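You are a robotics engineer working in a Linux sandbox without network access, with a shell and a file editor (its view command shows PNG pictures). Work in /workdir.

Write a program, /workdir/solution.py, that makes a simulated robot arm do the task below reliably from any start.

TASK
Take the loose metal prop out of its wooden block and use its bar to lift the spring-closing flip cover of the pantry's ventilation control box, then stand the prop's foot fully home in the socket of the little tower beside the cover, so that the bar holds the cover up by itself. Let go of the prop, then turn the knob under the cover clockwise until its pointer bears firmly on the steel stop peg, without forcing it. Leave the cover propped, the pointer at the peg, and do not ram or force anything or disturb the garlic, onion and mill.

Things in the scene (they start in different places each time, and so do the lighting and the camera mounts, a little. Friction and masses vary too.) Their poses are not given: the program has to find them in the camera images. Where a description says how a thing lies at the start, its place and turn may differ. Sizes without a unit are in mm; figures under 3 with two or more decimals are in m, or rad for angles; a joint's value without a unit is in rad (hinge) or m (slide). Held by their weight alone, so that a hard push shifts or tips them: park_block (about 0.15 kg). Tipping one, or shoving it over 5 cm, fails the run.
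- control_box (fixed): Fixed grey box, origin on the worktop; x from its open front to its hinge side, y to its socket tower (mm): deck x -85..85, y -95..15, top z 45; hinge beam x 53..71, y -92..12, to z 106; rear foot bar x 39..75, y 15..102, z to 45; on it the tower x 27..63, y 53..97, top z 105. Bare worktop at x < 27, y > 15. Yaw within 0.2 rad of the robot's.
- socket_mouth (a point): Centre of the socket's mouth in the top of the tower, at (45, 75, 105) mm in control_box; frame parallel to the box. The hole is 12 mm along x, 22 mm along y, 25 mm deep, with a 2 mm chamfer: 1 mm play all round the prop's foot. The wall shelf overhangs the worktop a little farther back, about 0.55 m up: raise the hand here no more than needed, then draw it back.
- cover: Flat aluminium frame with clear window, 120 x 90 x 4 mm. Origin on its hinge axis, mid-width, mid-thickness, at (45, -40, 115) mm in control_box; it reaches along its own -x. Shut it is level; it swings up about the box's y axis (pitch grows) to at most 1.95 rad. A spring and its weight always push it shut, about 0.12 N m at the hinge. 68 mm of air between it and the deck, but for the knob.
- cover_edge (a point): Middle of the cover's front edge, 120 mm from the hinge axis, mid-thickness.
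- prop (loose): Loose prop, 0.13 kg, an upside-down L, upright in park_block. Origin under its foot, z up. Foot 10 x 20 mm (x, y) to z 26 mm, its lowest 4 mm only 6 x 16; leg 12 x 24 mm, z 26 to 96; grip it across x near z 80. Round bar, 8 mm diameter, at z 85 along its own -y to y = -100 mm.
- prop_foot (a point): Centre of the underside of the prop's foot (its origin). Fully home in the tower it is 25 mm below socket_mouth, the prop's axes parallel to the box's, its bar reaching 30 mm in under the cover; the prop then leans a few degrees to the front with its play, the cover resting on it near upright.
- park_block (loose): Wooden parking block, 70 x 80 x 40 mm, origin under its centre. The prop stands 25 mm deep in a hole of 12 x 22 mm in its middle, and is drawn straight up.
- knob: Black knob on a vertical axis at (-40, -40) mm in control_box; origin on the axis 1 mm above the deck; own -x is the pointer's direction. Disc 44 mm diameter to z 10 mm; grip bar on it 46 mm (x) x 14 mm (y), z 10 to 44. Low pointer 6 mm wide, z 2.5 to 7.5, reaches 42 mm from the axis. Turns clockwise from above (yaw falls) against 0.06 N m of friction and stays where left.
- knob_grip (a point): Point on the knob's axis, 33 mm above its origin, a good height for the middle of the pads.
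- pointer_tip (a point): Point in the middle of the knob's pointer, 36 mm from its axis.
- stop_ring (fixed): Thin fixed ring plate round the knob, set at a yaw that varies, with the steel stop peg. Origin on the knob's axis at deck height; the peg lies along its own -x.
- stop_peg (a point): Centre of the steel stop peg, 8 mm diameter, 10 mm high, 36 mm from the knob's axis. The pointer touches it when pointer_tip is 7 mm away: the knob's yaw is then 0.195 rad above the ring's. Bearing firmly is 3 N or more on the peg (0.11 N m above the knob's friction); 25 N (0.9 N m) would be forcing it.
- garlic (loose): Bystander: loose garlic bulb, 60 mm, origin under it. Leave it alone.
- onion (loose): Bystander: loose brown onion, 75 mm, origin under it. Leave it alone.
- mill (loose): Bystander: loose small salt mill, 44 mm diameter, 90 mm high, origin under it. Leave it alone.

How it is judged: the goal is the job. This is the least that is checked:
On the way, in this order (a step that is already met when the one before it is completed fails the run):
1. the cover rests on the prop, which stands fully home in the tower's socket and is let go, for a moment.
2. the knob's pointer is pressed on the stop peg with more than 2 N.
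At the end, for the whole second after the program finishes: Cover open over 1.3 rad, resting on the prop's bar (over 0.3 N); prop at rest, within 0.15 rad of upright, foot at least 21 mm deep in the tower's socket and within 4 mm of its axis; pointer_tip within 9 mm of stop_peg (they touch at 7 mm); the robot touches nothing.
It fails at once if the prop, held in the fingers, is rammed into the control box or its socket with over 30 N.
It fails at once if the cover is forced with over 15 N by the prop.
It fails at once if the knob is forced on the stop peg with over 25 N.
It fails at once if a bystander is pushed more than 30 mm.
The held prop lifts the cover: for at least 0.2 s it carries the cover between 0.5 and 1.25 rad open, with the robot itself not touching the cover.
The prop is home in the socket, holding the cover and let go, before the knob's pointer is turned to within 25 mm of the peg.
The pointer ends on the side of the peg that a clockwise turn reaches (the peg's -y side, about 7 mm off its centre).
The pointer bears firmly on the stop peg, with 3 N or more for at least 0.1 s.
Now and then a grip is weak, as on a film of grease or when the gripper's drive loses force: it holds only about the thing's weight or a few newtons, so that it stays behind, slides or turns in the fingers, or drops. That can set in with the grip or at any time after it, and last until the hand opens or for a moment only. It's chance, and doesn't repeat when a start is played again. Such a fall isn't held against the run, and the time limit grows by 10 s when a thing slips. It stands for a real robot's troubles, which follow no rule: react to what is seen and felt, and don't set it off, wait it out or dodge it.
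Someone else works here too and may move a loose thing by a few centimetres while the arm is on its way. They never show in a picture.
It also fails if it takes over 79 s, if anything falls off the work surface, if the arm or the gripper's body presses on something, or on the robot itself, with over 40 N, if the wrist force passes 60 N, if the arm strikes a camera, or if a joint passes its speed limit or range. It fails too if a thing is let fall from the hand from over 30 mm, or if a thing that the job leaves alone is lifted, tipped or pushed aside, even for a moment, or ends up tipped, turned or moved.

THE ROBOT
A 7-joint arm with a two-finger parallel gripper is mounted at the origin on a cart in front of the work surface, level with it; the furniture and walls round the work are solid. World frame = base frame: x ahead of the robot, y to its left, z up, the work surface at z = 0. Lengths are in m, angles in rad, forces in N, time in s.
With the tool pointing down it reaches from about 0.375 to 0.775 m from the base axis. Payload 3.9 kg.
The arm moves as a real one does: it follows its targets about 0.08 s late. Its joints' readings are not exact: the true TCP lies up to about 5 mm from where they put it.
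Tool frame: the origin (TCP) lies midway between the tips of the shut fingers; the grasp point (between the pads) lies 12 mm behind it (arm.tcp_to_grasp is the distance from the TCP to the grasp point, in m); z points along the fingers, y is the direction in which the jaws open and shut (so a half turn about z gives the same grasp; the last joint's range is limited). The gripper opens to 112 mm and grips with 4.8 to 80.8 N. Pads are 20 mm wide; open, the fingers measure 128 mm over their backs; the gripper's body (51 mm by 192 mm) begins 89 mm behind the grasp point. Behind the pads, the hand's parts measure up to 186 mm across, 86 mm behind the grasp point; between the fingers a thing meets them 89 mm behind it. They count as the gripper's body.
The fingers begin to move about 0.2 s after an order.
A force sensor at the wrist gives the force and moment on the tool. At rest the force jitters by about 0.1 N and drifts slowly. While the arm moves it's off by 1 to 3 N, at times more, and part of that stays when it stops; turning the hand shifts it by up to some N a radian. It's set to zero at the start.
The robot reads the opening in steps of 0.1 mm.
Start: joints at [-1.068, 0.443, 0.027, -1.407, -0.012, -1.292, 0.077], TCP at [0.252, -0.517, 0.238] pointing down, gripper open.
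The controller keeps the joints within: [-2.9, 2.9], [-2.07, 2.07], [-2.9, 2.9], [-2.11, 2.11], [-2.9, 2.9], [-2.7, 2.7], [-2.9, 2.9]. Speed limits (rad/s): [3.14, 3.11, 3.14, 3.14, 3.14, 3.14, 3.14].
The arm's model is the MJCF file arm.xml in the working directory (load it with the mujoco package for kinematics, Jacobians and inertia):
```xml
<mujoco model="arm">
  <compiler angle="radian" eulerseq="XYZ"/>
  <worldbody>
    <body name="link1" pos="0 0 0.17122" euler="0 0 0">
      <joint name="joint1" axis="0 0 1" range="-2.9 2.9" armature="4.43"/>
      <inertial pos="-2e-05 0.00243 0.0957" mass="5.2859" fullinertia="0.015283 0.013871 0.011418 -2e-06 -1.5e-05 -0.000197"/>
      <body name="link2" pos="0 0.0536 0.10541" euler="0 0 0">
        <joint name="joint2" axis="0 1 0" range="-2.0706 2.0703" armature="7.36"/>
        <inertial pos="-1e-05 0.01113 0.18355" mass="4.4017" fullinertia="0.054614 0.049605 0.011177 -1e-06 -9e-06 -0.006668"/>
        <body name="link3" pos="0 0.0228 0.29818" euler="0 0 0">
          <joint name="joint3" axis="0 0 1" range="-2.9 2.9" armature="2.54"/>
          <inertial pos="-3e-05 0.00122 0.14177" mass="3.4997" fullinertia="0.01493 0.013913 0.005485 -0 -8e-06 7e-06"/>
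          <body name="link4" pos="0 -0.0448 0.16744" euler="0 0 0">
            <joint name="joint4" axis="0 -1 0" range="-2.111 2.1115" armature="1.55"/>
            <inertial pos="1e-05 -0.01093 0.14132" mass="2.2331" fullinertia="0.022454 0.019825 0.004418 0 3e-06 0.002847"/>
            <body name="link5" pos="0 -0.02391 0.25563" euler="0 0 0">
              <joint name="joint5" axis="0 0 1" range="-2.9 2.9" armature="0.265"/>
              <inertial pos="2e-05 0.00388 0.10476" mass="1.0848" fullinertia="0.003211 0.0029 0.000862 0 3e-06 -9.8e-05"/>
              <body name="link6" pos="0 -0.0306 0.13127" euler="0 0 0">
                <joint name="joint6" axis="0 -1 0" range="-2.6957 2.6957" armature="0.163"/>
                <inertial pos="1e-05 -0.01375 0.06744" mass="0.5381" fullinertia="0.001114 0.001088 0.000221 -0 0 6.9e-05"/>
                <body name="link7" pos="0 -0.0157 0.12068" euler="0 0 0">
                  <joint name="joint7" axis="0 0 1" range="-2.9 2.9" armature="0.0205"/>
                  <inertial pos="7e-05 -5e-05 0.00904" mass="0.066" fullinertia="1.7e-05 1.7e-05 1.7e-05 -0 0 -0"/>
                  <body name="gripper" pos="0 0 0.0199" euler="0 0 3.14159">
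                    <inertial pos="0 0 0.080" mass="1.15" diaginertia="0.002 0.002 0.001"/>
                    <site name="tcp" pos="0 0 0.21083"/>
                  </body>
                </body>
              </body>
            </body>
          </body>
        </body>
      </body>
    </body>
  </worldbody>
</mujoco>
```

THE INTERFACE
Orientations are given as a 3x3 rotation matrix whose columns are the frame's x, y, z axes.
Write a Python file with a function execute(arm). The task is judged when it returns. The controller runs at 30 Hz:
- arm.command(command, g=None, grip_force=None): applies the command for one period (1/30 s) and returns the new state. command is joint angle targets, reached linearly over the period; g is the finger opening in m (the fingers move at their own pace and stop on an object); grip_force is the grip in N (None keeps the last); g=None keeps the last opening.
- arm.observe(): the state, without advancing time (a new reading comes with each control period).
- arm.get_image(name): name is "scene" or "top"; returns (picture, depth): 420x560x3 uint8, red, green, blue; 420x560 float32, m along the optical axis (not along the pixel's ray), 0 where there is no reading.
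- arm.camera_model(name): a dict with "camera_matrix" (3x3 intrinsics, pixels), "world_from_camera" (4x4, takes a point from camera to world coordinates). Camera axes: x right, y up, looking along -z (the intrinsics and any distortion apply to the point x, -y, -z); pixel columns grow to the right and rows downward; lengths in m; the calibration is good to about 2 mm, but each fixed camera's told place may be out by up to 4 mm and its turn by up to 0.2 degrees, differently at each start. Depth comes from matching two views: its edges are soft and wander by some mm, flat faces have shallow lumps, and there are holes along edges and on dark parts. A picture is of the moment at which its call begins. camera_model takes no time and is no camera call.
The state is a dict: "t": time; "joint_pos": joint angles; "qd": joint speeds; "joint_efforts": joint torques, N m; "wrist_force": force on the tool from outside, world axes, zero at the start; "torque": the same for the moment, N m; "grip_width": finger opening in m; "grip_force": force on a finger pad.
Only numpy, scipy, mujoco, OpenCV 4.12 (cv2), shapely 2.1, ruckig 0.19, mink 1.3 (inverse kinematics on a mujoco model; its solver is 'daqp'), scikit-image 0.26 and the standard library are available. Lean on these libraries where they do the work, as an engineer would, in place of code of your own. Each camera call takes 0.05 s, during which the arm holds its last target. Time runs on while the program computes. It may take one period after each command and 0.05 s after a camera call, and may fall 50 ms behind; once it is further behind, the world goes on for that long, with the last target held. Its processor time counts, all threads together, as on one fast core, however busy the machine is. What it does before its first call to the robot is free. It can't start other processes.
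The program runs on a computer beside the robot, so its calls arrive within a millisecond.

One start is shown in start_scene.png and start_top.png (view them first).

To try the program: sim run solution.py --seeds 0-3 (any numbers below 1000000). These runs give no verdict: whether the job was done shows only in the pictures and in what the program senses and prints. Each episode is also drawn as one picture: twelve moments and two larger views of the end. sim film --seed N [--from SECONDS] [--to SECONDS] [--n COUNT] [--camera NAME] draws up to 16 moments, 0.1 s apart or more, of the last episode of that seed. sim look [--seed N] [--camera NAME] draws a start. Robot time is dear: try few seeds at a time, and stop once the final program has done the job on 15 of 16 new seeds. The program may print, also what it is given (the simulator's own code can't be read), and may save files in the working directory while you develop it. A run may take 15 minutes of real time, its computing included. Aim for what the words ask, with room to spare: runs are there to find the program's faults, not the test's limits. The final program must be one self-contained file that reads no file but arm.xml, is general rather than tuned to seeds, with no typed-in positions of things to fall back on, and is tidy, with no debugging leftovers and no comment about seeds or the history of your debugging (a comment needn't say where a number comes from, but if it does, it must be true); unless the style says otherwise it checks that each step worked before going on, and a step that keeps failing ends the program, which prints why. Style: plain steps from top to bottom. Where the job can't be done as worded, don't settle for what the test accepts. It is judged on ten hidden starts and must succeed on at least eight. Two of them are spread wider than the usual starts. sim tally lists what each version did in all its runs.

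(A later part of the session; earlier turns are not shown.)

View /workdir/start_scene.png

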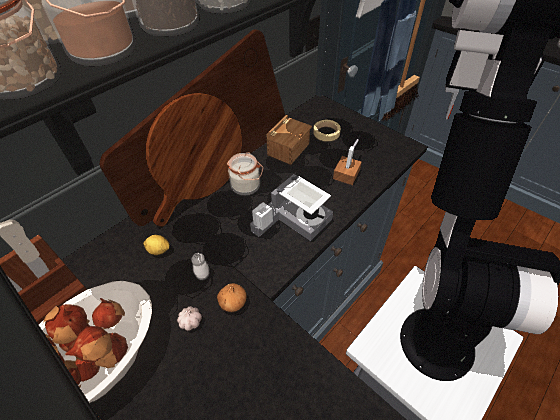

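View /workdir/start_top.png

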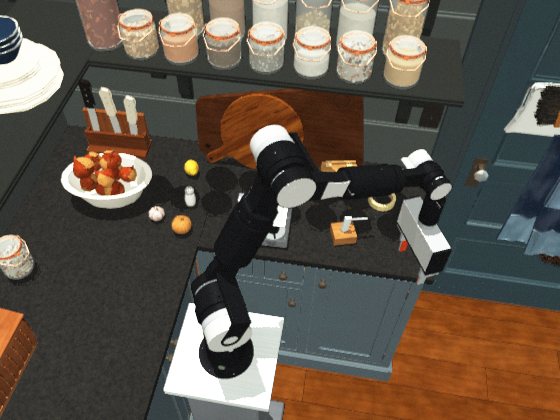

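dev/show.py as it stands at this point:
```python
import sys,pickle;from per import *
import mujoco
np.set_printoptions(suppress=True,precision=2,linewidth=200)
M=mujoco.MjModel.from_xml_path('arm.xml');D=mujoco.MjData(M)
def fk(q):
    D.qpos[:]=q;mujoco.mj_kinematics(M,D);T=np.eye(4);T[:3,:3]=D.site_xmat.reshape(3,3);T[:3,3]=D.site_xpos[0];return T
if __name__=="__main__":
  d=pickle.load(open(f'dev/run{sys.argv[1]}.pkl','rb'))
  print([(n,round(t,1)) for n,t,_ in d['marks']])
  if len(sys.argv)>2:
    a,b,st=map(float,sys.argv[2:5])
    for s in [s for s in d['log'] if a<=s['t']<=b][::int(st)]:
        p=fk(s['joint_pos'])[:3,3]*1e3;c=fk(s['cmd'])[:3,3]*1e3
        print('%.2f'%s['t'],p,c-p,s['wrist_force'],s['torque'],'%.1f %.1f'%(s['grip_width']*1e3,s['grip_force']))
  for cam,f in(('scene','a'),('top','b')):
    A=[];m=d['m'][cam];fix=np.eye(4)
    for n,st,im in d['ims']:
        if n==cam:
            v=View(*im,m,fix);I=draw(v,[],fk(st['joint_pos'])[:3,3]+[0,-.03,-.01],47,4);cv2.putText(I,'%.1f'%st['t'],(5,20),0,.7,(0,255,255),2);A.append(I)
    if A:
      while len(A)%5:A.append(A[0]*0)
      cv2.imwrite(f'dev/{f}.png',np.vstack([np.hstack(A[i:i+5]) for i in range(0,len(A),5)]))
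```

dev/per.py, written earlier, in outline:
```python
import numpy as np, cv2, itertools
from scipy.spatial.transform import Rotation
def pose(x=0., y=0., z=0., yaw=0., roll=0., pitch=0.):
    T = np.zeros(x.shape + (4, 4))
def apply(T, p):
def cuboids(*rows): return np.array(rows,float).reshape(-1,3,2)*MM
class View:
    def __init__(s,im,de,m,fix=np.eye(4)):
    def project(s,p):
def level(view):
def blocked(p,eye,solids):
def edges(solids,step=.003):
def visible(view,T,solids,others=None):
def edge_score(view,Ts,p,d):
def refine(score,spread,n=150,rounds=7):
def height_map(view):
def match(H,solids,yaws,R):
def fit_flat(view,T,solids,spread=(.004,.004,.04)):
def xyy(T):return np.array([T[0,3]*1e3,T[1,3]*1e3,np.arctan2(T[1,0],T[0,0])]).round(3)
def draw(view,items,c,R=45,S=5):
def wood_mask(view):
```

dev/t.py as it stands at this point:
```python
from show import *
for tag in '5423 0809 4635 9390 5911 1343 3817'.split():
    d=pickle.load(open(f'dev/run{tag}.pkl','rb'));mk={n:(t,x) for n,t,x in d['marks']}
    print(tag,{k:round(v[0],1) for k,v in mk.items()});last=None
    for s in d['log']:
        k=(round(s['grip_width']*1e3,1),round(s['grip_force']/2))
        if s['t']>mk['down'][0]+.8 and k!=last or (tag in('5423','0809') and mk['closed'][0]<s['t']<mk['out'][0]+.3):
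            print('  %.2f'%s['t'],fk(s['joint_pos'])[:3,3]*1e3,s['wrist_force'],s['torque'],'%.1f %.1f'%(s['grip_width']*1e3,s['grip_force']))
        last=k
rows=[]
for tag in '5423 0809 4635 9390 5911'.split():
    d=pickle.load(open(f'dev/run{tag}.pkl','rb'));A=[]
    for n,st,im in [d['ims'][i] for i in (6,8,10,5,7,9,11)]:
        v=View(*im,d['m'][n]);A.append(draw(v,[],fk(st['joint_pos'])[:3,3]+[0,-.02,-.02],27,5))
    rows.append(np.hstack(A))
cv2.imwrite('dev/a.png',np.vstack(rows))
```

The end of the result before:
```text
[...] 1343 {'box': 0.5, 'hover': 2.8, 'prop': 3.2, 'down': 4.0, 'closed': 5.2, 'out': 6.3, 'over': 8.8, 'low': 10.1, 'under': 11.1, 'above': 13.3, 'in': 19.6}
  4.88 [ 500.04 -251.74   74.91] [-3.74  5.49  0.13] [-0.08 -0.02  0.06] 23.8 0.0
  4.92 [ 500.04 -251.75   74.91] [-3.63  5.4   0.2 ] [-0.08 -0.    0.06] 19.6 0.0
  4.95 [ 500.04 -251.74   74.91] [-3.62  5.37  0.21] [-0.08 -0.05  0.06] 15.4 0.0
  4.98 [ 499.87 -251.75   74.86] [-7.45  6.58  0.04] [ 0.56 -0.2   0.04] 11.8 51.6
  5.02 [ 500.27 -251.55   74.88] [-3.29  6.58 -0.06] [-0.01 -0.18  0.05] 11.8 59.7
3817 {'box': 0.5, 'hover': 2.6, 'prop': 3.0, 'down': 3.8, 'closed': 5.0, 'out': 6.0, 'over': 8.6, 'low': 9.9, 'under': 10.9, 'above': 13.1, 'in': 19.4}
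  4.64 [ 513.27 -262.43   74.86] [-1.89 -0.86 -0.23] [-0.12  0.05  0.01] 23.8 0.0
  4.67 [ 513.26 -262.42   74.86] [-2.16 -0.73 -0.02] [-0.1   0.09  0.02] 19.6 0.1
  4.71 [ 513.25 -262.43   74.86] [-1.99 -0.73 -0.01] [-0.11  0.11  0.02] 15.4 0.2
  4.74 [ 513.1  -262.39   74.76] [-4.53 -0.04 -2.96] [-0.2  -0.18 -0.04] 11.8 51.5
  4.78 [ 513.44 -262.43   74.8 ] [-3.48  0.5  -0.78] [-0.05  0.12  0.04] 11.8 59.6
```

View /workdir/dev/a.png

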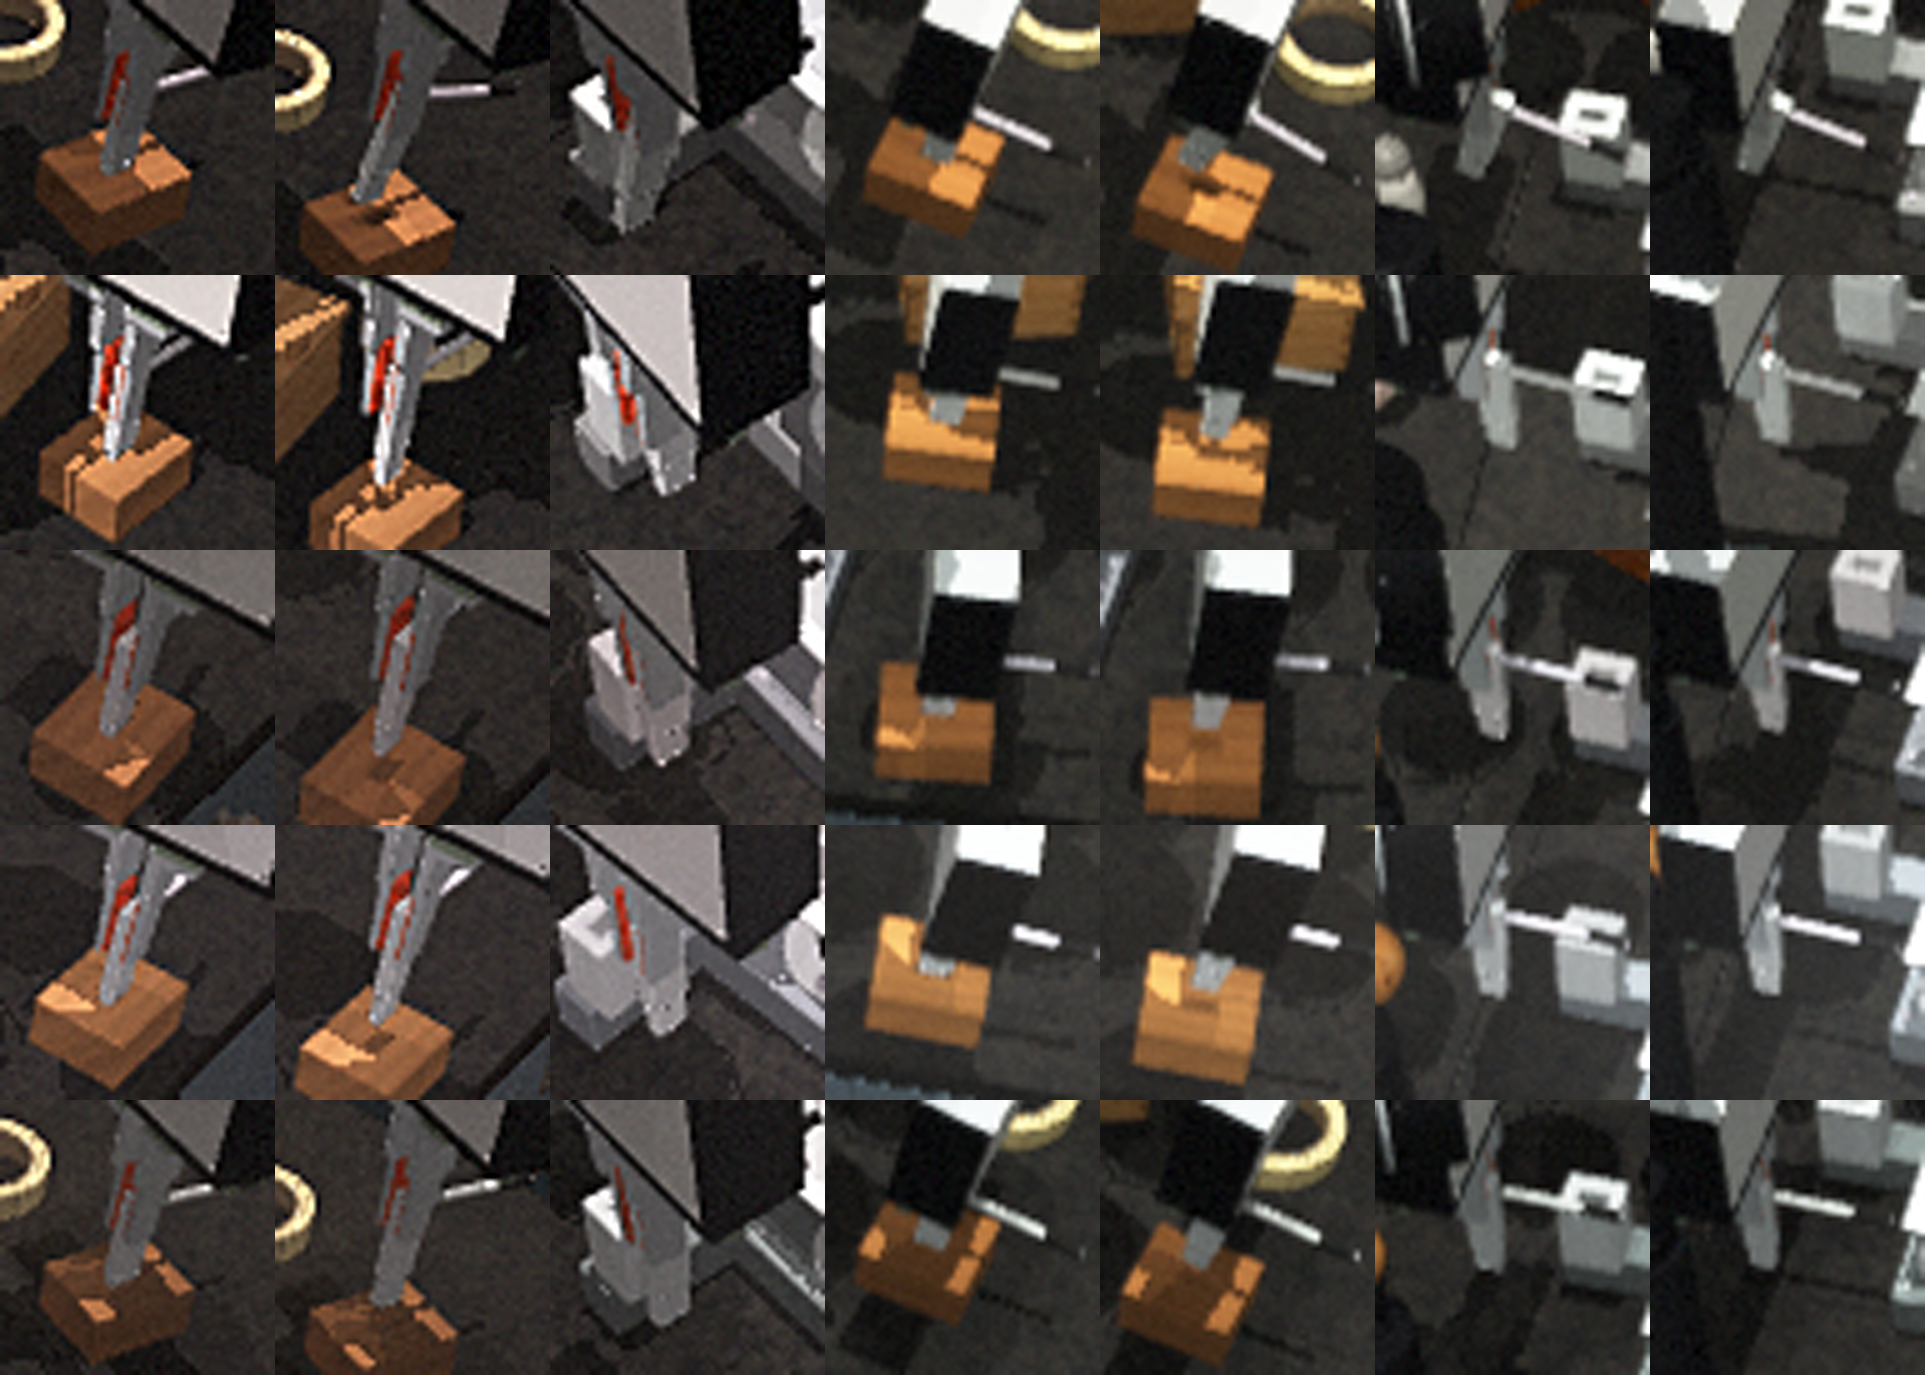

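```bash
cd /workdir; cat > dev/ih.py <<'E'
from show import *
import per,time
inv=np.linalg.inv
HAND=np.array([[0,1,0,0],[1,0,0,0],[0,0,-1,-.0115],[0,0,0,1.]])
PROP=cuboids((-3,3,-8,8,0,4),(-5,5,-10,10,4,26),(-6,6,-12,12,26,96),(-3,3,-68,-12,82,88))
CORE=np.array([[0,y,z] for y in(-6,0,6) for z in range(6,96,6)]+[[0,y,85] for y in range(-66,-12,2)])*MM
def corners(b):return np.array(list(itertools.product(*b)))
def hide(v,H):
    m=((v.depth>0)&(v.cloud[...,2]>H[2,3]+.10)).astype('u1')
    for b in cuboids((-97,97,-27,27,86,170),(-17,-6,-11,11,-13,86)):
        cv2.fillConvexPoly(m,cv2.convexHull(v.project(apply(H,corners(b))).round().astype('i4')),1)
    v.gx=v.gx*(1-m);v.gy=v.gy*(1-m)
    lo=v.im.min(-1).astype('f4');hi=v.im.max(-1)
    v.metal=np.where(m,0,np.clip((lo-70)/20,-1,1)*(lo>.6*hi)-(lo<=.6*hi)).astype('f4')
def fit(views,H,G0,wide):
    pv=[visible(v,H@G0,PROP) for v in views]
    mk=lambda x:pose(x[...,0],x[...,1],x[...,2],roll=x[...,3])@G0
    def sc(x):
        T=H@mk(x);return sum(edge_score(v,T,p[::2],d[::2])+.25*cv2.remap(v.metal,v.project(apply(T,CORE)),None,cv2.INTER_LINEAR).mean(-1) for v,(p,d) in zip(views,pv))-.01*(x[:,0]/.003)**2
    x,s=refine(sc,(.002,.006,.008,.35) if wide else (.002,.002,.002,.03),n=400 if wide else 150,rounds=8);return mk(x),x,s
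if __name__=="__main__":
  rows=[]
  for tag in '8957 5423 0809 4635 9390 5911 1343 3817'.split():
    d=pickle.load(open(f'dev/run{tag}.pkl','rb'));mk={n:(t,x) for n,t,x in d['marks']};box=mk['box'][1]
    fs=level(View(*d['ims'][0][2],d['m']['scene']));ft=level(View(*d['ims'][1][2],d['m']['top']))
    sol=np.vstack([BOX,COVER]);R=[fit_flat(View(*d['ims'][i][2],d['m']['top'],ft),box,sol,(.005,.005,.01)) for i in (1,9,11)]
    print(tag,'top-box',[(xyy(inv(box)@T)*[1,1,100],round(float(s),2)) for T,s in R])
    ft=box@inv(R[2][0])@ft
    Bs=[find_block(View(*d['ims'][i][2],d['m']['scene'],fs))[0] for i in (0,2,6,8)];P=mk['prop'][1]
    print('  block shift',[(apply(inv(P),B[:3,3])*1e3)[:2].round(1) for B in Bs])
    st=[s for s in d['log'] if s['t']<=mk['in'][0]][-1];print('  final',apply(inv(box),(fk(st['joint_pos'])@inv(HAND))[:3,3])*1e3-[45,75,152])
    A=[]
    for i in (7,9,11,15):
        H=fk(d['ims'][i+1][1]['joint_pos'])@inv(HAND);vs=[View(*d['ims'][i+1][2],d['m']['scene'],fs),View(*d['ims'][i][2],d['m']['top'],ft)]
        for v in vs:hide(v,H)
        t=time.process_time();r=[fit(vs,H,pose(z=-.072),w) for w in(0,1)];print('  ',i,[(x*[1e3,1e3,1e3,1],round(float(s),2)) for _,x,s in r],round(time.process_time()-t,2))
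        G=max(r,key=lambda a:a[2])[0]
        A+=[draw(v,[(H@G,PROP)],H[:3,3]+[0,-.02,-.025],23,5) for v in vs]
    rows.append(np.hstack(A))
  cv2.imwrite('dev/a.png',np.vstack(rows))
E
python dev/ih.py
```

View /workdir/dev/a.png

```text
8957 top-box [(array([ 7.22, -0.37,  1.  ]), 0.44), (array([ 7.25, -0.4 ,  0.8 ]), 0.5), (array([ 7.59, -0.32,  0.7 ]), 0.49)]
  block shift [array([-1.5,  1.2]), array([ 0. , -2.8]), array([-2.6, -2.6]), array([-4.3,  1. ])]
  final [ 0.94  0.06 -0.45]
Traceback (most recent call last):
  File "/workdir/dev/ih.py", line 35, in <module>
    for v in vs:hide(v,H)
                ~~~~^^^^^
  File "/workdir/dev/ih.py", line 12, in hide
    v.gx=v.gx*(1-m);v.gy=v.gy*(1-m)
         ~~~~^^~~~~
ValueError: operands could not be broadcast together with shapes (420,560,3) (420,560)
```

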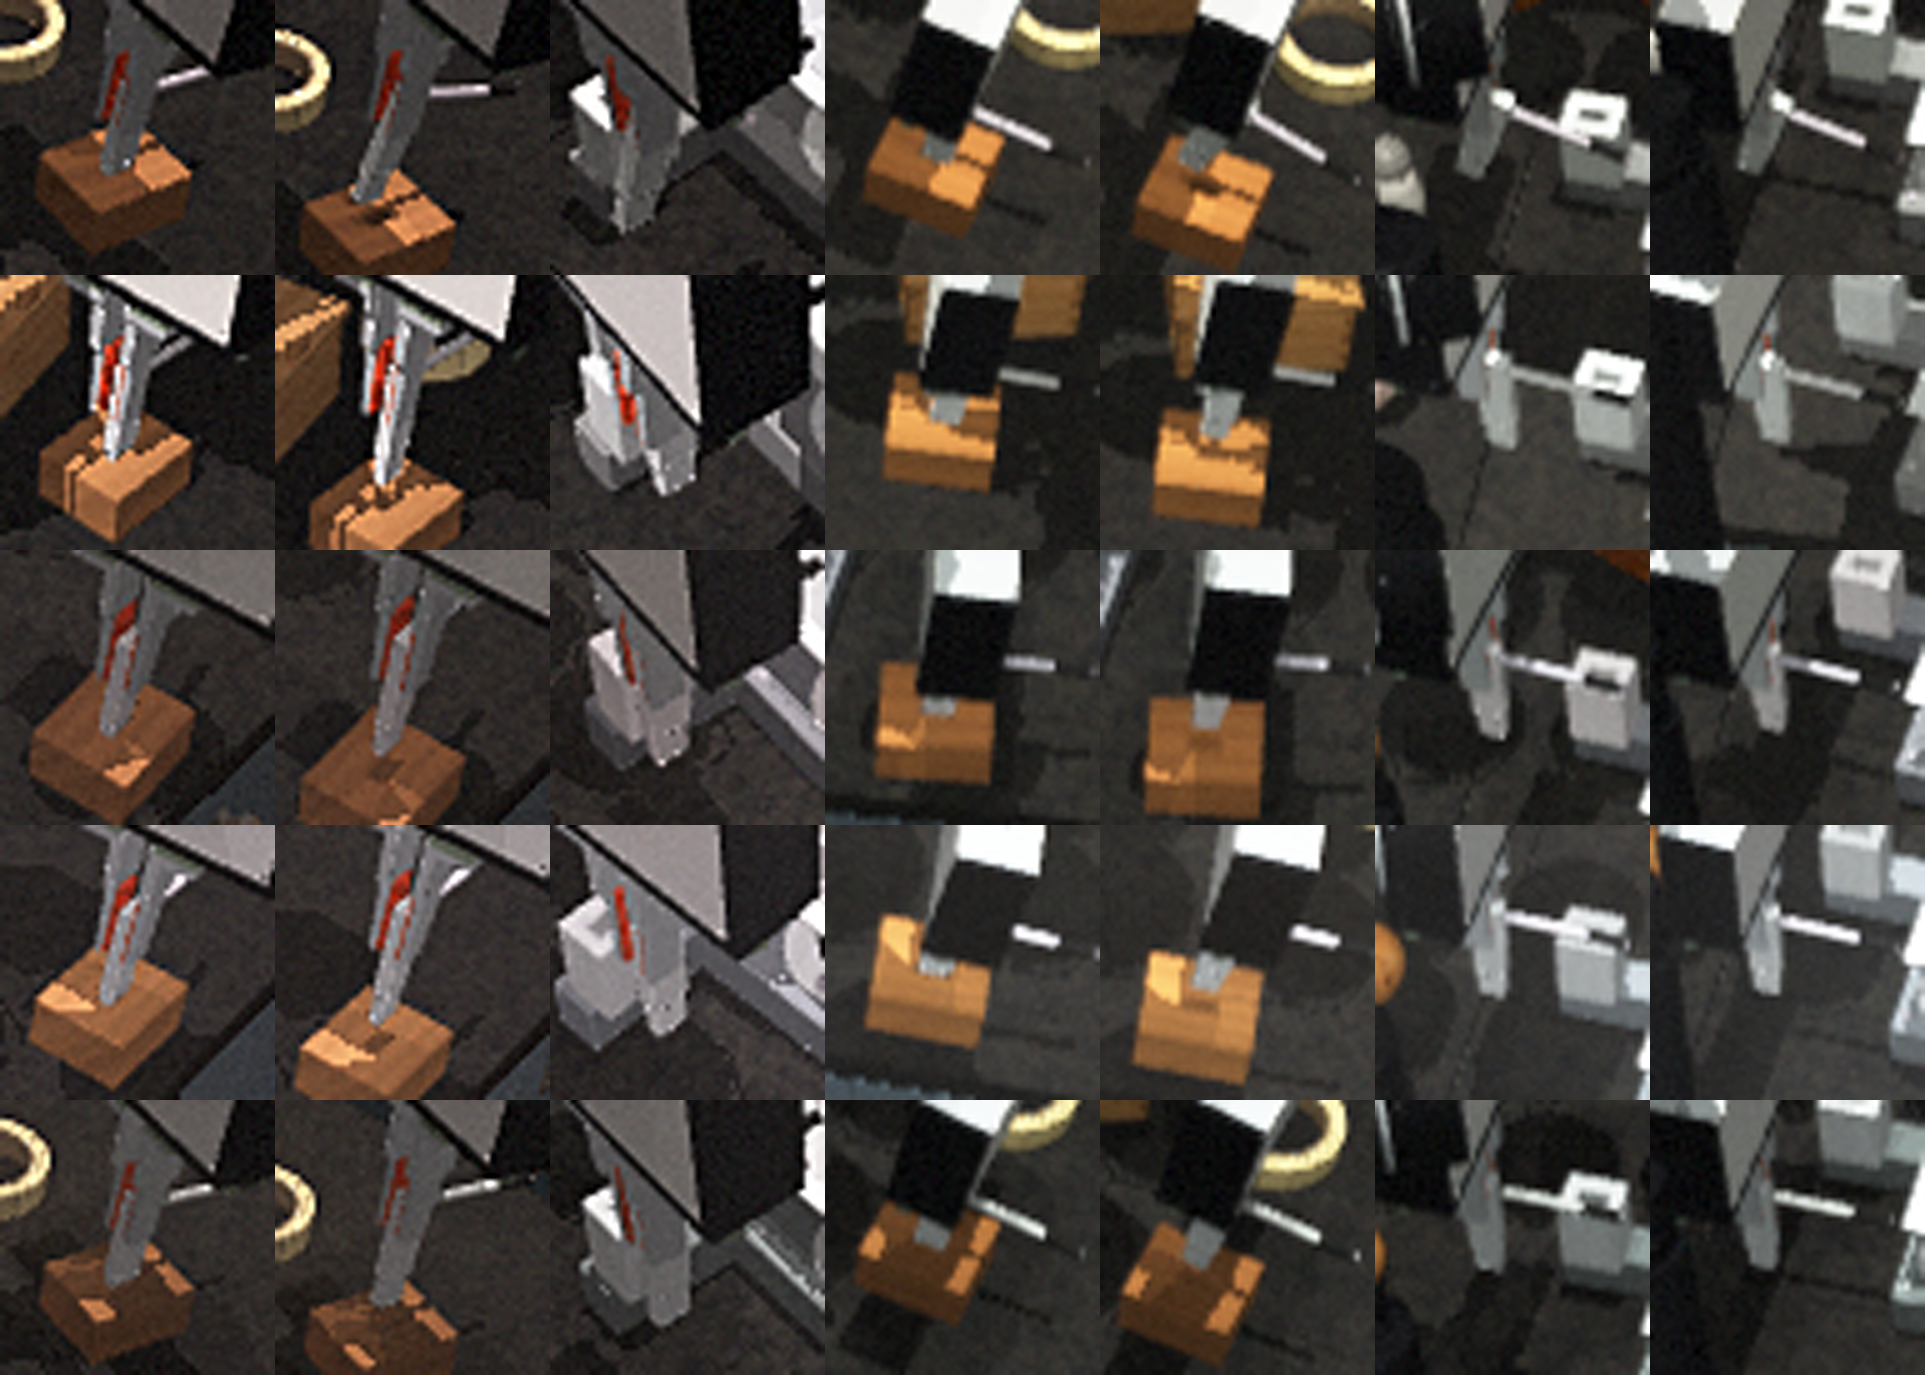

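```bash
cd /workdir; sed -i 's/v.gx=v.gx\*(1-m);v.gy=v.gy\*(1-m)/v.gx[m>0]=0;v.gy[m>0]=0/' dev/ih.py; python dev/ih.py
```

View /workdir/dev/a.png

```text
8957 top-box [(array([ 7.22, -0.37,  1.  ]), 0.44), (array([ 7.25, -0.4 ,  0.8 ]), 0.5), (array([ 7.59, -0.32,  0.7 ]), 0.49)]
  block shift [array([-1.5,  1.2]), array([ 0. , -2.8]), array([-2.6, -2.6]), array([-4.3,  1. ])]
  final [ 0.94  0.06 -0.45]
   7 [(array([-2.5 ,  3.08, -5.61, -0.07]), 0.72), (array([-2.55,  3.13, -5.52, -0.07]), 0.72)] 0.17
   9 [(array([ 0.88, -1.22, -4.56,  0.01]), 0.7), (array([-1.41, -2.25, -5.08,  0.03]), 0.7)] 0.17
   11 [(array([  1.54,   0.25, -10.84,  -0.  ]), 0.81), (array([  1.55,   0.31, -10.77,  -0.  ]), 0.81)] 0.18
   15 [(array([ 0.78, -0.38, -3.49,  0.02]), 0.64), (array([ 0.85, -0.38, -3.51,  0.02]), 0.64)] 0.18
5423 top-box [(array([ 3.86, -3.48,  1.8 ]), 0.25), (array([-0.1 , -3.25, -0.3 ]), 0.47), (array([-0.01, -3.1 , -0.6 ]), 0.48)]
  block shift [array([ 0.2, -3.2]), array([ 0. , -2.8]), array([ 2.2, -3.1]), array([ 2.1, -2.2])]
  final [-1.48 -4.05 25.61]
   7 [(array([ 1.68,  1.02, -1.91,  0.15]), 0.73), (array([ 3.89, -4.74, -0.5 ,  0.25]), 0.77)] 0.18
   9 [(array([ 0.05,  3.83, -1.42,  0.14]), 0.55), (array([ 1.63, -2.71, -3.94,  0.32]), 0.75)] 0.18
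   11 [(array([-1.78,  4.79,  0.23,  0.11]), 0.48), (array([ 2.51, -1.98, -6.15,  0.32]), 0.77)] 0.18
   15 [(array([  0.54,   3.97, -16.05,  -0.03]), 0.55), (array([ 2.67, -4.  , -5.67,  0.43]), 0.76)] 0.21
0809 top-box [(array([ 8.23, -5.72,  0.9 ]), 0.31), (array([ 8.08, -5.52,  0.5 ]), 0.45), (array([ 7.15, -5.5 ,  0.5 ]), 0.48)]
  block shift [array([-0.1, -2.5]), array([ 0. , -2.8]), array([-0.1, -2.6]), array([-1. , -1.7])]
  final [ 0.2  -0.06 19.2 ]
   7 [(array([-0.5 , -1.88, -5.14, -0.02]), 0.74), (array([-0.4 , -1.92, -5.24, -0.02]), 0.74)] 0.17
   9 [(array([ 0.63, -3.7 , -3.87,  0.02]), 0.76), (array([ 0.61, -3.69, -3.83,  0.02]), 0.76)] 0.17
   11 [(array([ 0.64, -2.6 , -8.49,  0.01]), 0.77), (array([ 0.59, -2.65, -8.31,  0.01]), 0.77)] 0.17
   15 [(array([-0.33, -0.85, -9.99, -0.02]), 0.79), (array([  0.69,   0.11, -13.42,  -0.09]), 0.79)] 0.18
4635 top-box [(array([-1.53, -4.27,  1.5 ]), 0.45), (array([-0.84, -4.45,  1.3 ]), 0.48), (array([-1.33, -4.45,  1.6 ]), 0.48)]
  block shift [array([ 0.8, -2.8]), array([ 0. , -2.8]), array([ 0.2, -2.8]), array([-0.1, -2.2])]
  final [ 0.52 -0.18 -1.88]
   7 [(array([ 0.78, -1.86, -1.35,  0.02]), 0.5), (array([ 1.99, -2.46, -5.73,  0.04]), 0.5)] 0.17
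   9 [(array([ 0.61,  0.78, -3.62, -0.02]), 0.76), (array([ 0.5 ,  0.73, -3.41, -0.02]), 0.76)] 0.18
   11 [(array([ 2.39,  0.46, -6.45, -0.01]), 0.88), (array([ 2.3 ,  0.44, -6.37, -0.01]), 0.88)] 0.19
   15 [(array([ 2.58, -0.95, -5.46,  0.02]), 0.75), (array([ 2.48, -0.96, -5.36,  0.02]), 0.75)] 0.18
9390 top-box [(array([ 4.42, -0.61,  0.2 ]), 0.26), (array([ 5.12, -0.58, -0.5 ]), 0.47), (array([ 4.85, -0.58, -0.1 ]), 0.48)]
  block shift [array([ 0.1, -2.7]), array([-0. , -2.8]), array([ 4.4, -3.1]), array([ 2.8, -1.7])]
  final [-0.38  0.15 -1.75]
   7 [(array([ 3.63, -6.05, -1.31,  0.03]), 0.56), (array([ 4.72, -7.03, -2.38,  0.03]), 0.56)] 0.2
   9 [(array([ 2.6 , -2.29, -1.49,  0.02]), 0.74), (array([ 3.19, -2.  , -2.38,  0.01]), 0.74)] 0.18
   11 [(array([ 2.33, -2.02, -2.46,  0.02]), 0.83), (array([ 3.99,  0.6 , -6.25, -0.03]), 0.82)] 0.19
   15 [(array([ 3.6 ,  1.1 , -4.7 , -0.04]), 0.74), (array([ 3.65,  1.12, -4.71, -0.04]), 0.74)] 0.18
5911 top-box [(array([12.39,  4.54,  3.  ]), 0.22), (array([7.98, 3.26, 0.9 ]), 0.49), (array([7.99, 3.33, 0.8 ]), 0.5)]
  block shift [array([ 1.5, -3.6]), array([ 0. , -2.8]), array([-1.3, -3.3]), array([-2.5, -2.5])]
  final [0.73 0.05 0.63]
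   7 [(array([ 0.72, -3.92, -3.04,  0.01]), 0.7), (array([ 2.25, -5.71, -4.17,  0.03]), 0.71)] 0.19
   9 [(array([ 0.59,  1.23, -4.45, -0.02]), 0.74), (array([ 0.75,  1.17, -4.58, -0.02]), 0.74)] 0.21
   11 [(array([ 0.68, -2.14, -3.83,  0.04]), 0.82), (array([ 0.68, -2.15, -3.86,  0.04]), 0.82)] 0.19
   15 [(array([ 2.88, -0.68, -7.48, -0.01]), 0.74), (array([ 2.95, -0.67, -7.75, -0.01]), 0.74)] 0.18
1343 top-box [(array([-1.1 , -2.65, -8.5 ]), 0.37), (array([-4.15,  3.85, -1.  ]), 0.53), (array([-4.82,  3.73, -0.2 ]), 0.53)]
  block shift [array([ 0.5, -3.1]), array([ 0. , -2.8]), array([ 5.3, -2.1]), array([ 3.8, -0.3])]
  final [-0.19 -0.16 19.52]
   7 [(array([ 4.36,  3.68,  0.79, -0.05]), 0.77), (array([ 4.5 ,  3.69,  0.78, -0.05]), 0.77)] 0.19
   9 [(array([ 4.71, -2.95, -2.33,  0.05]), 0.67), (array([ 4.73, -2.93, -2.24,  0.05]), 0.67)] 0.18
   11 [(array([ 4.  , -3.19, -1.18,  0.05]), 0.64), (array([ 4.1 , -3.17, -1.28,  0.05]), 0.64)] 0.19
   15 [(array([ 2.13,  1.78, -1.52,  0.01]), 0.63), (array([ 2.12,  1.72, -1.54,  0.02]), 0.63)] 0.19
3817 top-box [(array([-0.46, -1.54,  0.3 ]), 0.34), (array([-1.2 , -1.93,  0.8 ]), 0.5), (array([-1.76, -1.21,  1.8 ]), 0.51)]
  block shift [array([ 0.4, -3.9]), array([ 0. , -2.8]), array([ 5.8, -2.6]), array([ 3.6, -1.8])]
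  final [-2.05  0.2  19.19]
   7 [(array([ 3.21,  1.04, -0.37, -0.02]), 0.53), (array([ 3.25,  0.98, -0.37, -0.02]), 0.53)] 0.19
   9 [(array([ 4.42,  0.34, -0.28, -0.03]), 0.63), (array([ 4.35,  0.34, -0.25, -0.02]), 0.63)] 0.17
   11 [(array([ 6.45,  0.68, -3.7 , -0.02]), 0.78), (array([ 5.69, -0.2 , -2.35,  0.  ]), 0.78)] 0.17
   15 [(array([ 3.52, -1.93,  0.07,  0.  ]), 0.67), (array([ 3.49, -1.91,  0.04,  0.  ]), 0.67)] 0.17
```

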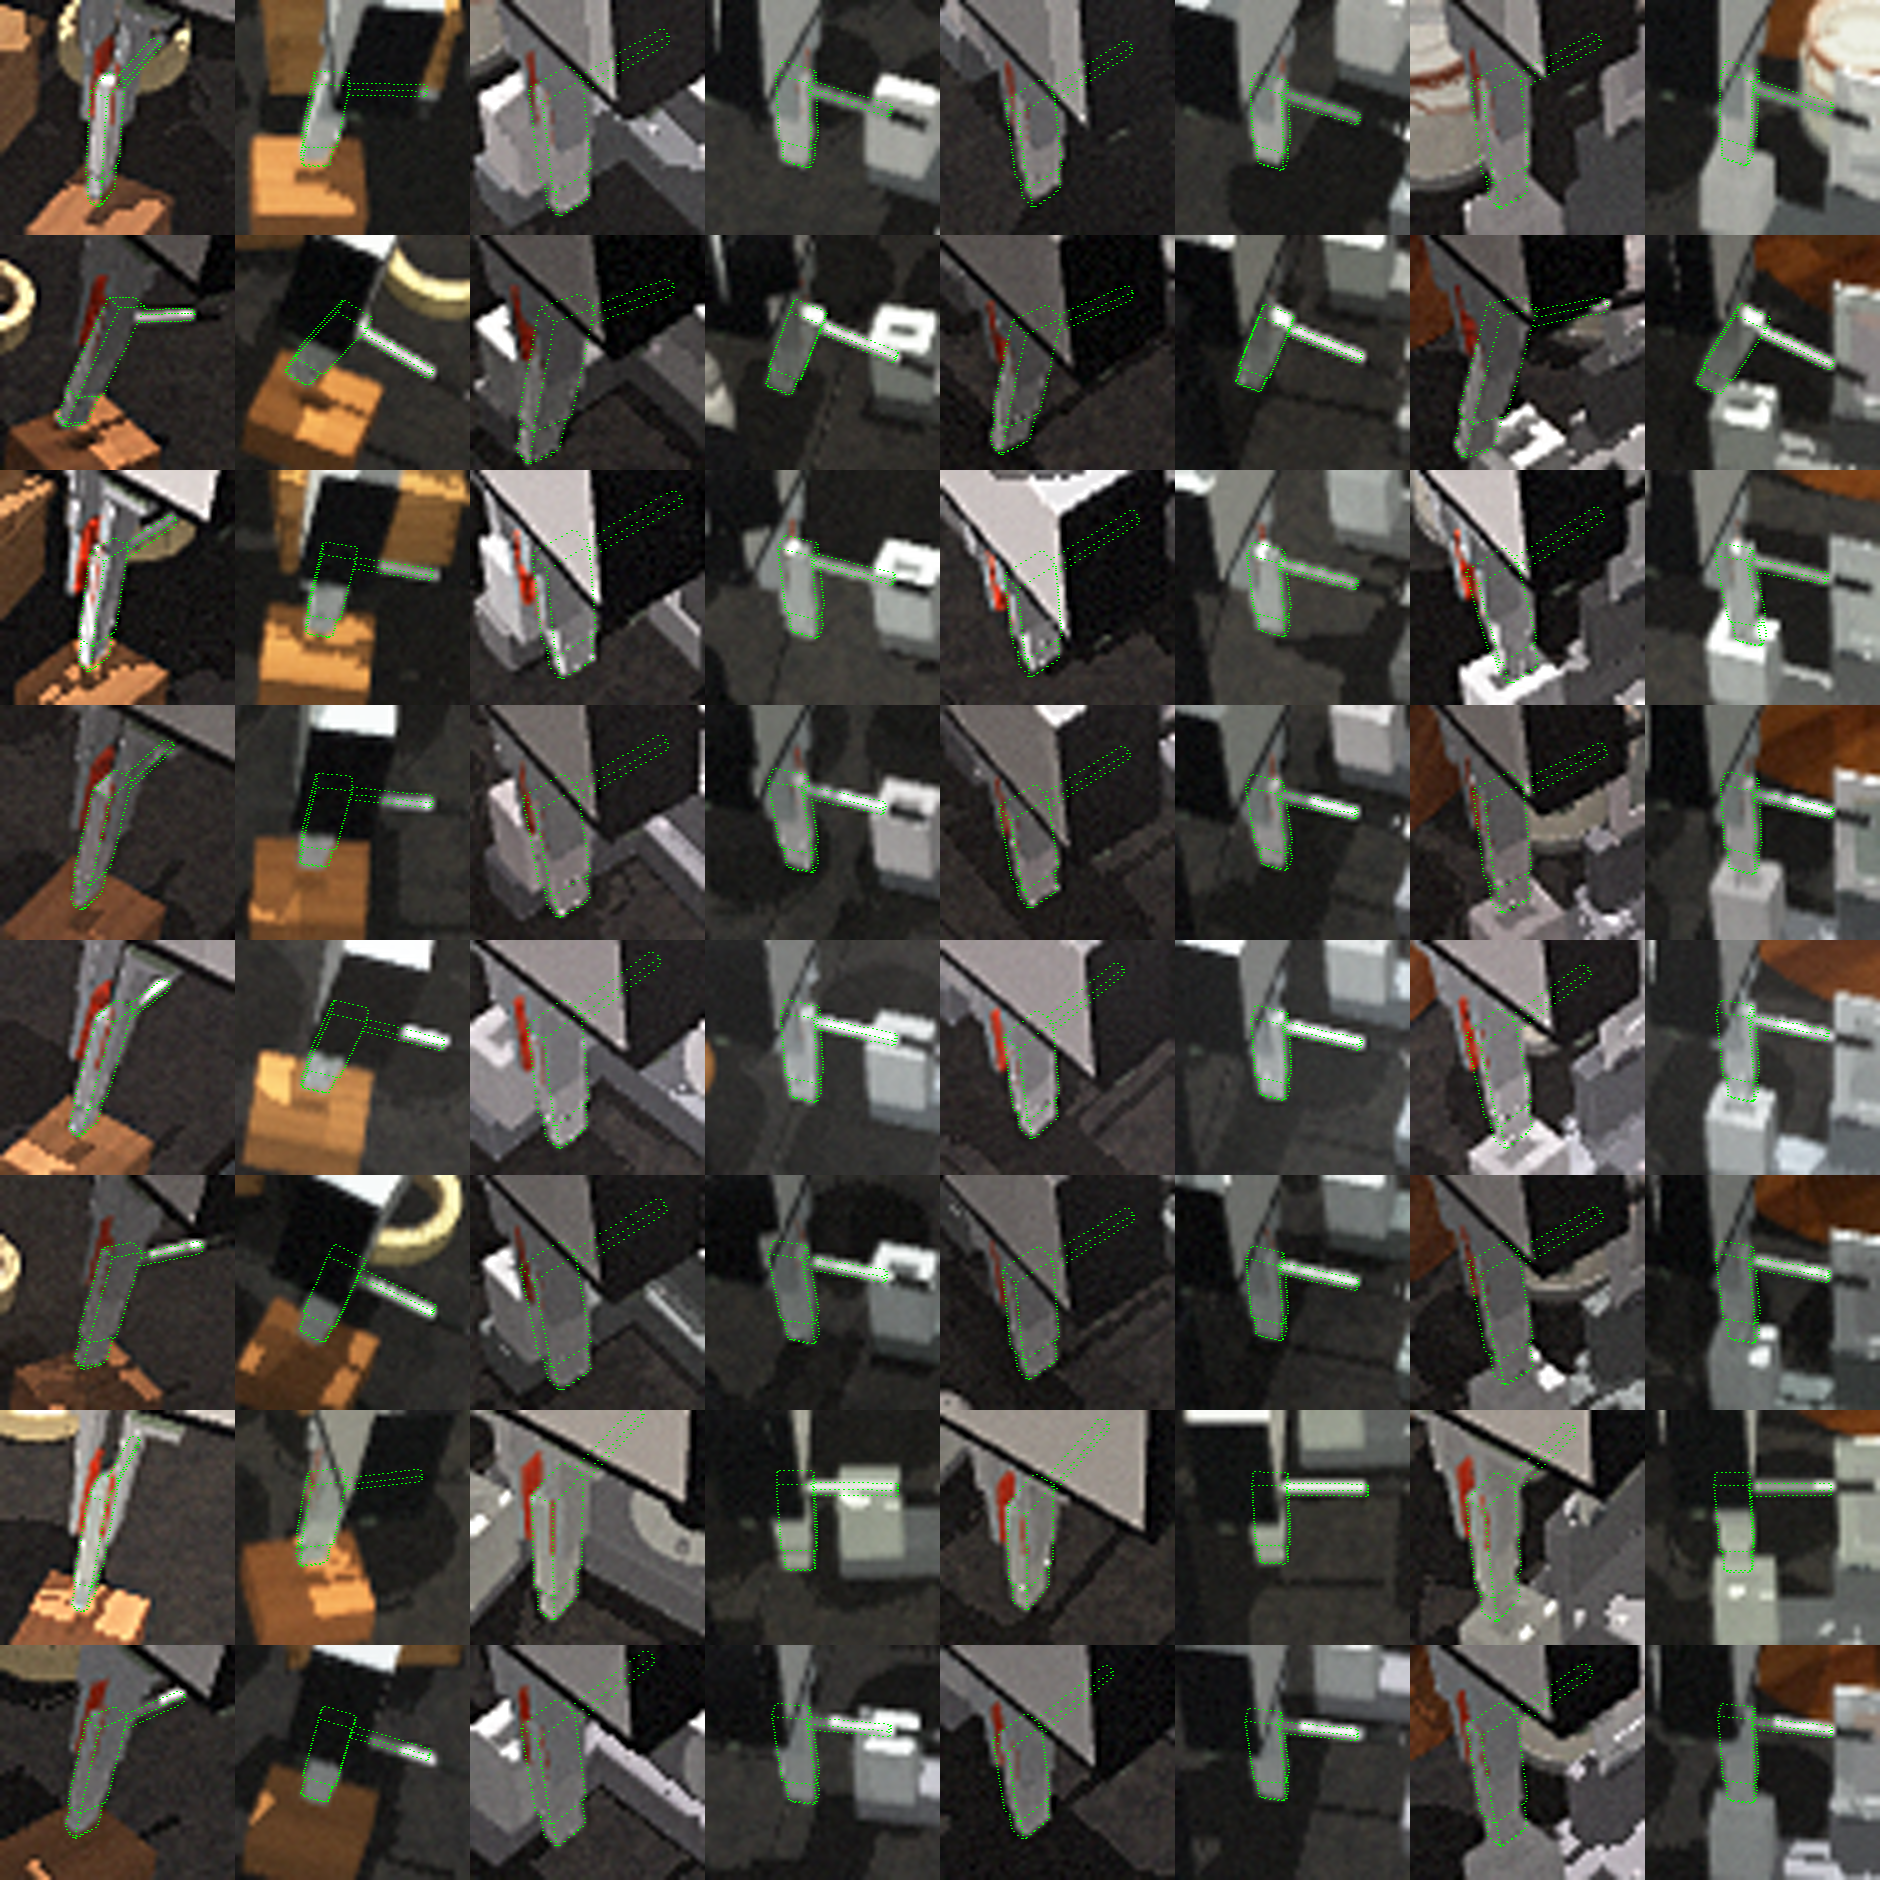

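```bash
cd /workdir; cat > dev/t.py <<'E'
from show import *
I=np.zeros((700,900,3),'u1')
for tag in '8957 3817 4635 1343 0809'.split():
    d=pickle.load(open(f'dev/run{tag}.pkl','rb'))
    for i,c in ((12,(0,0,255)),(11,(0,255,0))):
        n,st,im=d['ims'][i];fx=level(View(*d['ims'][0 if n=='scene' else 1][2],d['m'][n]));v=View(*im,d['m'][n],fx);T=fk(st['joint_pos'])[:3,3]
        p=v.cloud[v.depth>0]-T;r=T[:2]/np.linalg.norm(T[:2]);q=np.c_[p[:,:2]@r,p[:,:2]@[-r[1],r[0]],p[:,2]]
        q=q[(abs(q[:,1])<.15)&(q[:,0]>-.3)&(q[:,0]<.1)&(q[:,2]>.2)&(q[:,2]<.53)]
        I[((.54-q[:,2])*2000).astype(int),((q[:,0]+.3)*2000).astype(int)]=c
    v=View(*d['ims'][0][2],d['m']['scene'],level(View(*d['ims'][0][2],d['m']['scene'])))
for g in range(0,900,100):cv2.line(I,(g,0),(g,700),(90,90,90));cv2.line(I,(0,g+80),(900,g+80),(90,90,90))
# shelf front face rectified
A=[]
for tag in '8957 3817 1343'.split():
    d=pickle.load(open(f'dev/run{tag}.pkl','rb'))
    v=View(*d['ims'][0][2],d['m']['scene'],level(View(*d['ims'][0][2],d['m']['scene'])))
    z,y=np.meshgrid(np.arange(.64,.52,-.000515),np.arange(.3,-.1,-.0005),indexing='ij');g=np.stack([z*0+.598,y,z],-1)
    a=np.clip(cv2.remap(v.im[...,::-1].copy(),v.project(g),None,cv2.INTER_CUBIC)*2.5,0,255).astype('u1')[:233]
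    for zz in(.6,.58,.56,.54):cv2.line(a,(0,int((.64-zz)/.000515)),(40,int((.64-zz)/.000515)),(0,255,0))
    A.append(a)
cv2.imwrite('dev/a.png',np.hstack([I[:699],np.vstack(A)]))
E
python dev/t.py
cat > dev/t2.py <<'E'
from ih import *
import ih
def lin(v,mode):
    g=cv2.GaussianBlur(np.minimum(v.im,mode).astype('f4')/18,(0,0),.6);v.gx=cv2.Sobel(g,cv2.CV_32F,1,0,ksize=3)/8;v.gy=cv2.Sobel(g,cv2.CV_32F,0,1,ksize=3)/8
models={'a':ih.PROP,'b':cuboids((-3,3,-8,8,0,4),(-5,5,-10,10,4,26),(-6,6,-12,12,26,96),(-3,3,-70,-12,82,88)),'c':cuboids((-5,5,-10,10,3,26),(-6,6,-12,12,26,96),(-3.5,3.5,-68,-12,81.5,88.5)),'d':cuboids((-5,5,-10,10,3,26),(-6,6,-12,12,26,96),(-3.5,3.5,-70,-12,81.5,88.5))}
data=[]
for tag in '8957 0809 4635 9390 5911 1343 3817'.split():
    d=pickle.load(open(f'dev/run{tag}.pkl','rb'));mk={n:(t,x) for n,t,x in d['marks']};box=mk['box'][1]
    fs=level(View(*d['ims'][0][2],d['m']['scene']));ft=level(View(*d['ims'][1][2],d['m']['top']))
    ft=box@inv(fit_flat(View(*d['ims'][11][2],d['m']['top'],ft),box,np.vstack([BOX,COVER]),(.005,.005,.01))[0])@ft
    for i in(9,11,15):data.append((fk(d['ims'][i+1][1]['joint_pos'])@inv(HAND),[View(*d['ims'][i+1][2],d['m']['scene'],fs),View(*d['ims'][i][2],d['m']['top'],ft)]))
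for mode in (0,255):
  for H,vs in data:
    for v in vs:
        if mode:lin(v,mode)
        hide(v,H)
  for k,m in models.items():
    ih.PROP=m;X=np.array([fit(vs,H,pose(z=-.072),0)[1] for H,vs in data]);X[:,1]+=X[:,3]*.072;X=X.reshape(7,3,4)*[1e3,1e3,1e3,1]
    print(mode,k,X.mean((0,1)),X.std((0,1)),X.std(1).mean(0))
E
python dev/t2.py
```

View /workdir/dev/a.png

```text
0 a [ 2.27 -0.53 -4.29  0.  ] [1.69 1.24 2.92 0.02] [0.8  0.68 1.74 0.02]
0 b [ 2.06 -0.44 -4.3  -0.  ] [1.96 1.11 2.77 0.02] [0.88 0.55 1.72 0.02]
0 c [ 2.33 -0.63 -4.42  0.  ] [2.01 1.07 2.96 0.02] [1.04 0.6  2.1  0.02]
0 d [ 2.32 -0.72 -4.65 -0.01] [1.94 1.1  2.74 0.02] [0.82 0.62 1.79 0.01]
255 a [ 1.95 -0.32 -3.54  0.01] [1.67 1.35 2.63 0.02] [0.75 0.84 1.21 0.01]
255 b [ 1.78 -0.4  -3.87 -0.  ] [1.72 1.33 3.05 0.02] [0.88 0.75 1.54 0.02]
255 c [ 2.18 -0.42 -4.27  0.01] [1.55 1.18 3.39 0.03] [0.82 0.69 1.93 0.02]
255 d [ 2.12 -0.59 -4.44 -0.01] [1.75 1.12 3.08 0.02] [0.69 0.62 1.84 0.02]
```

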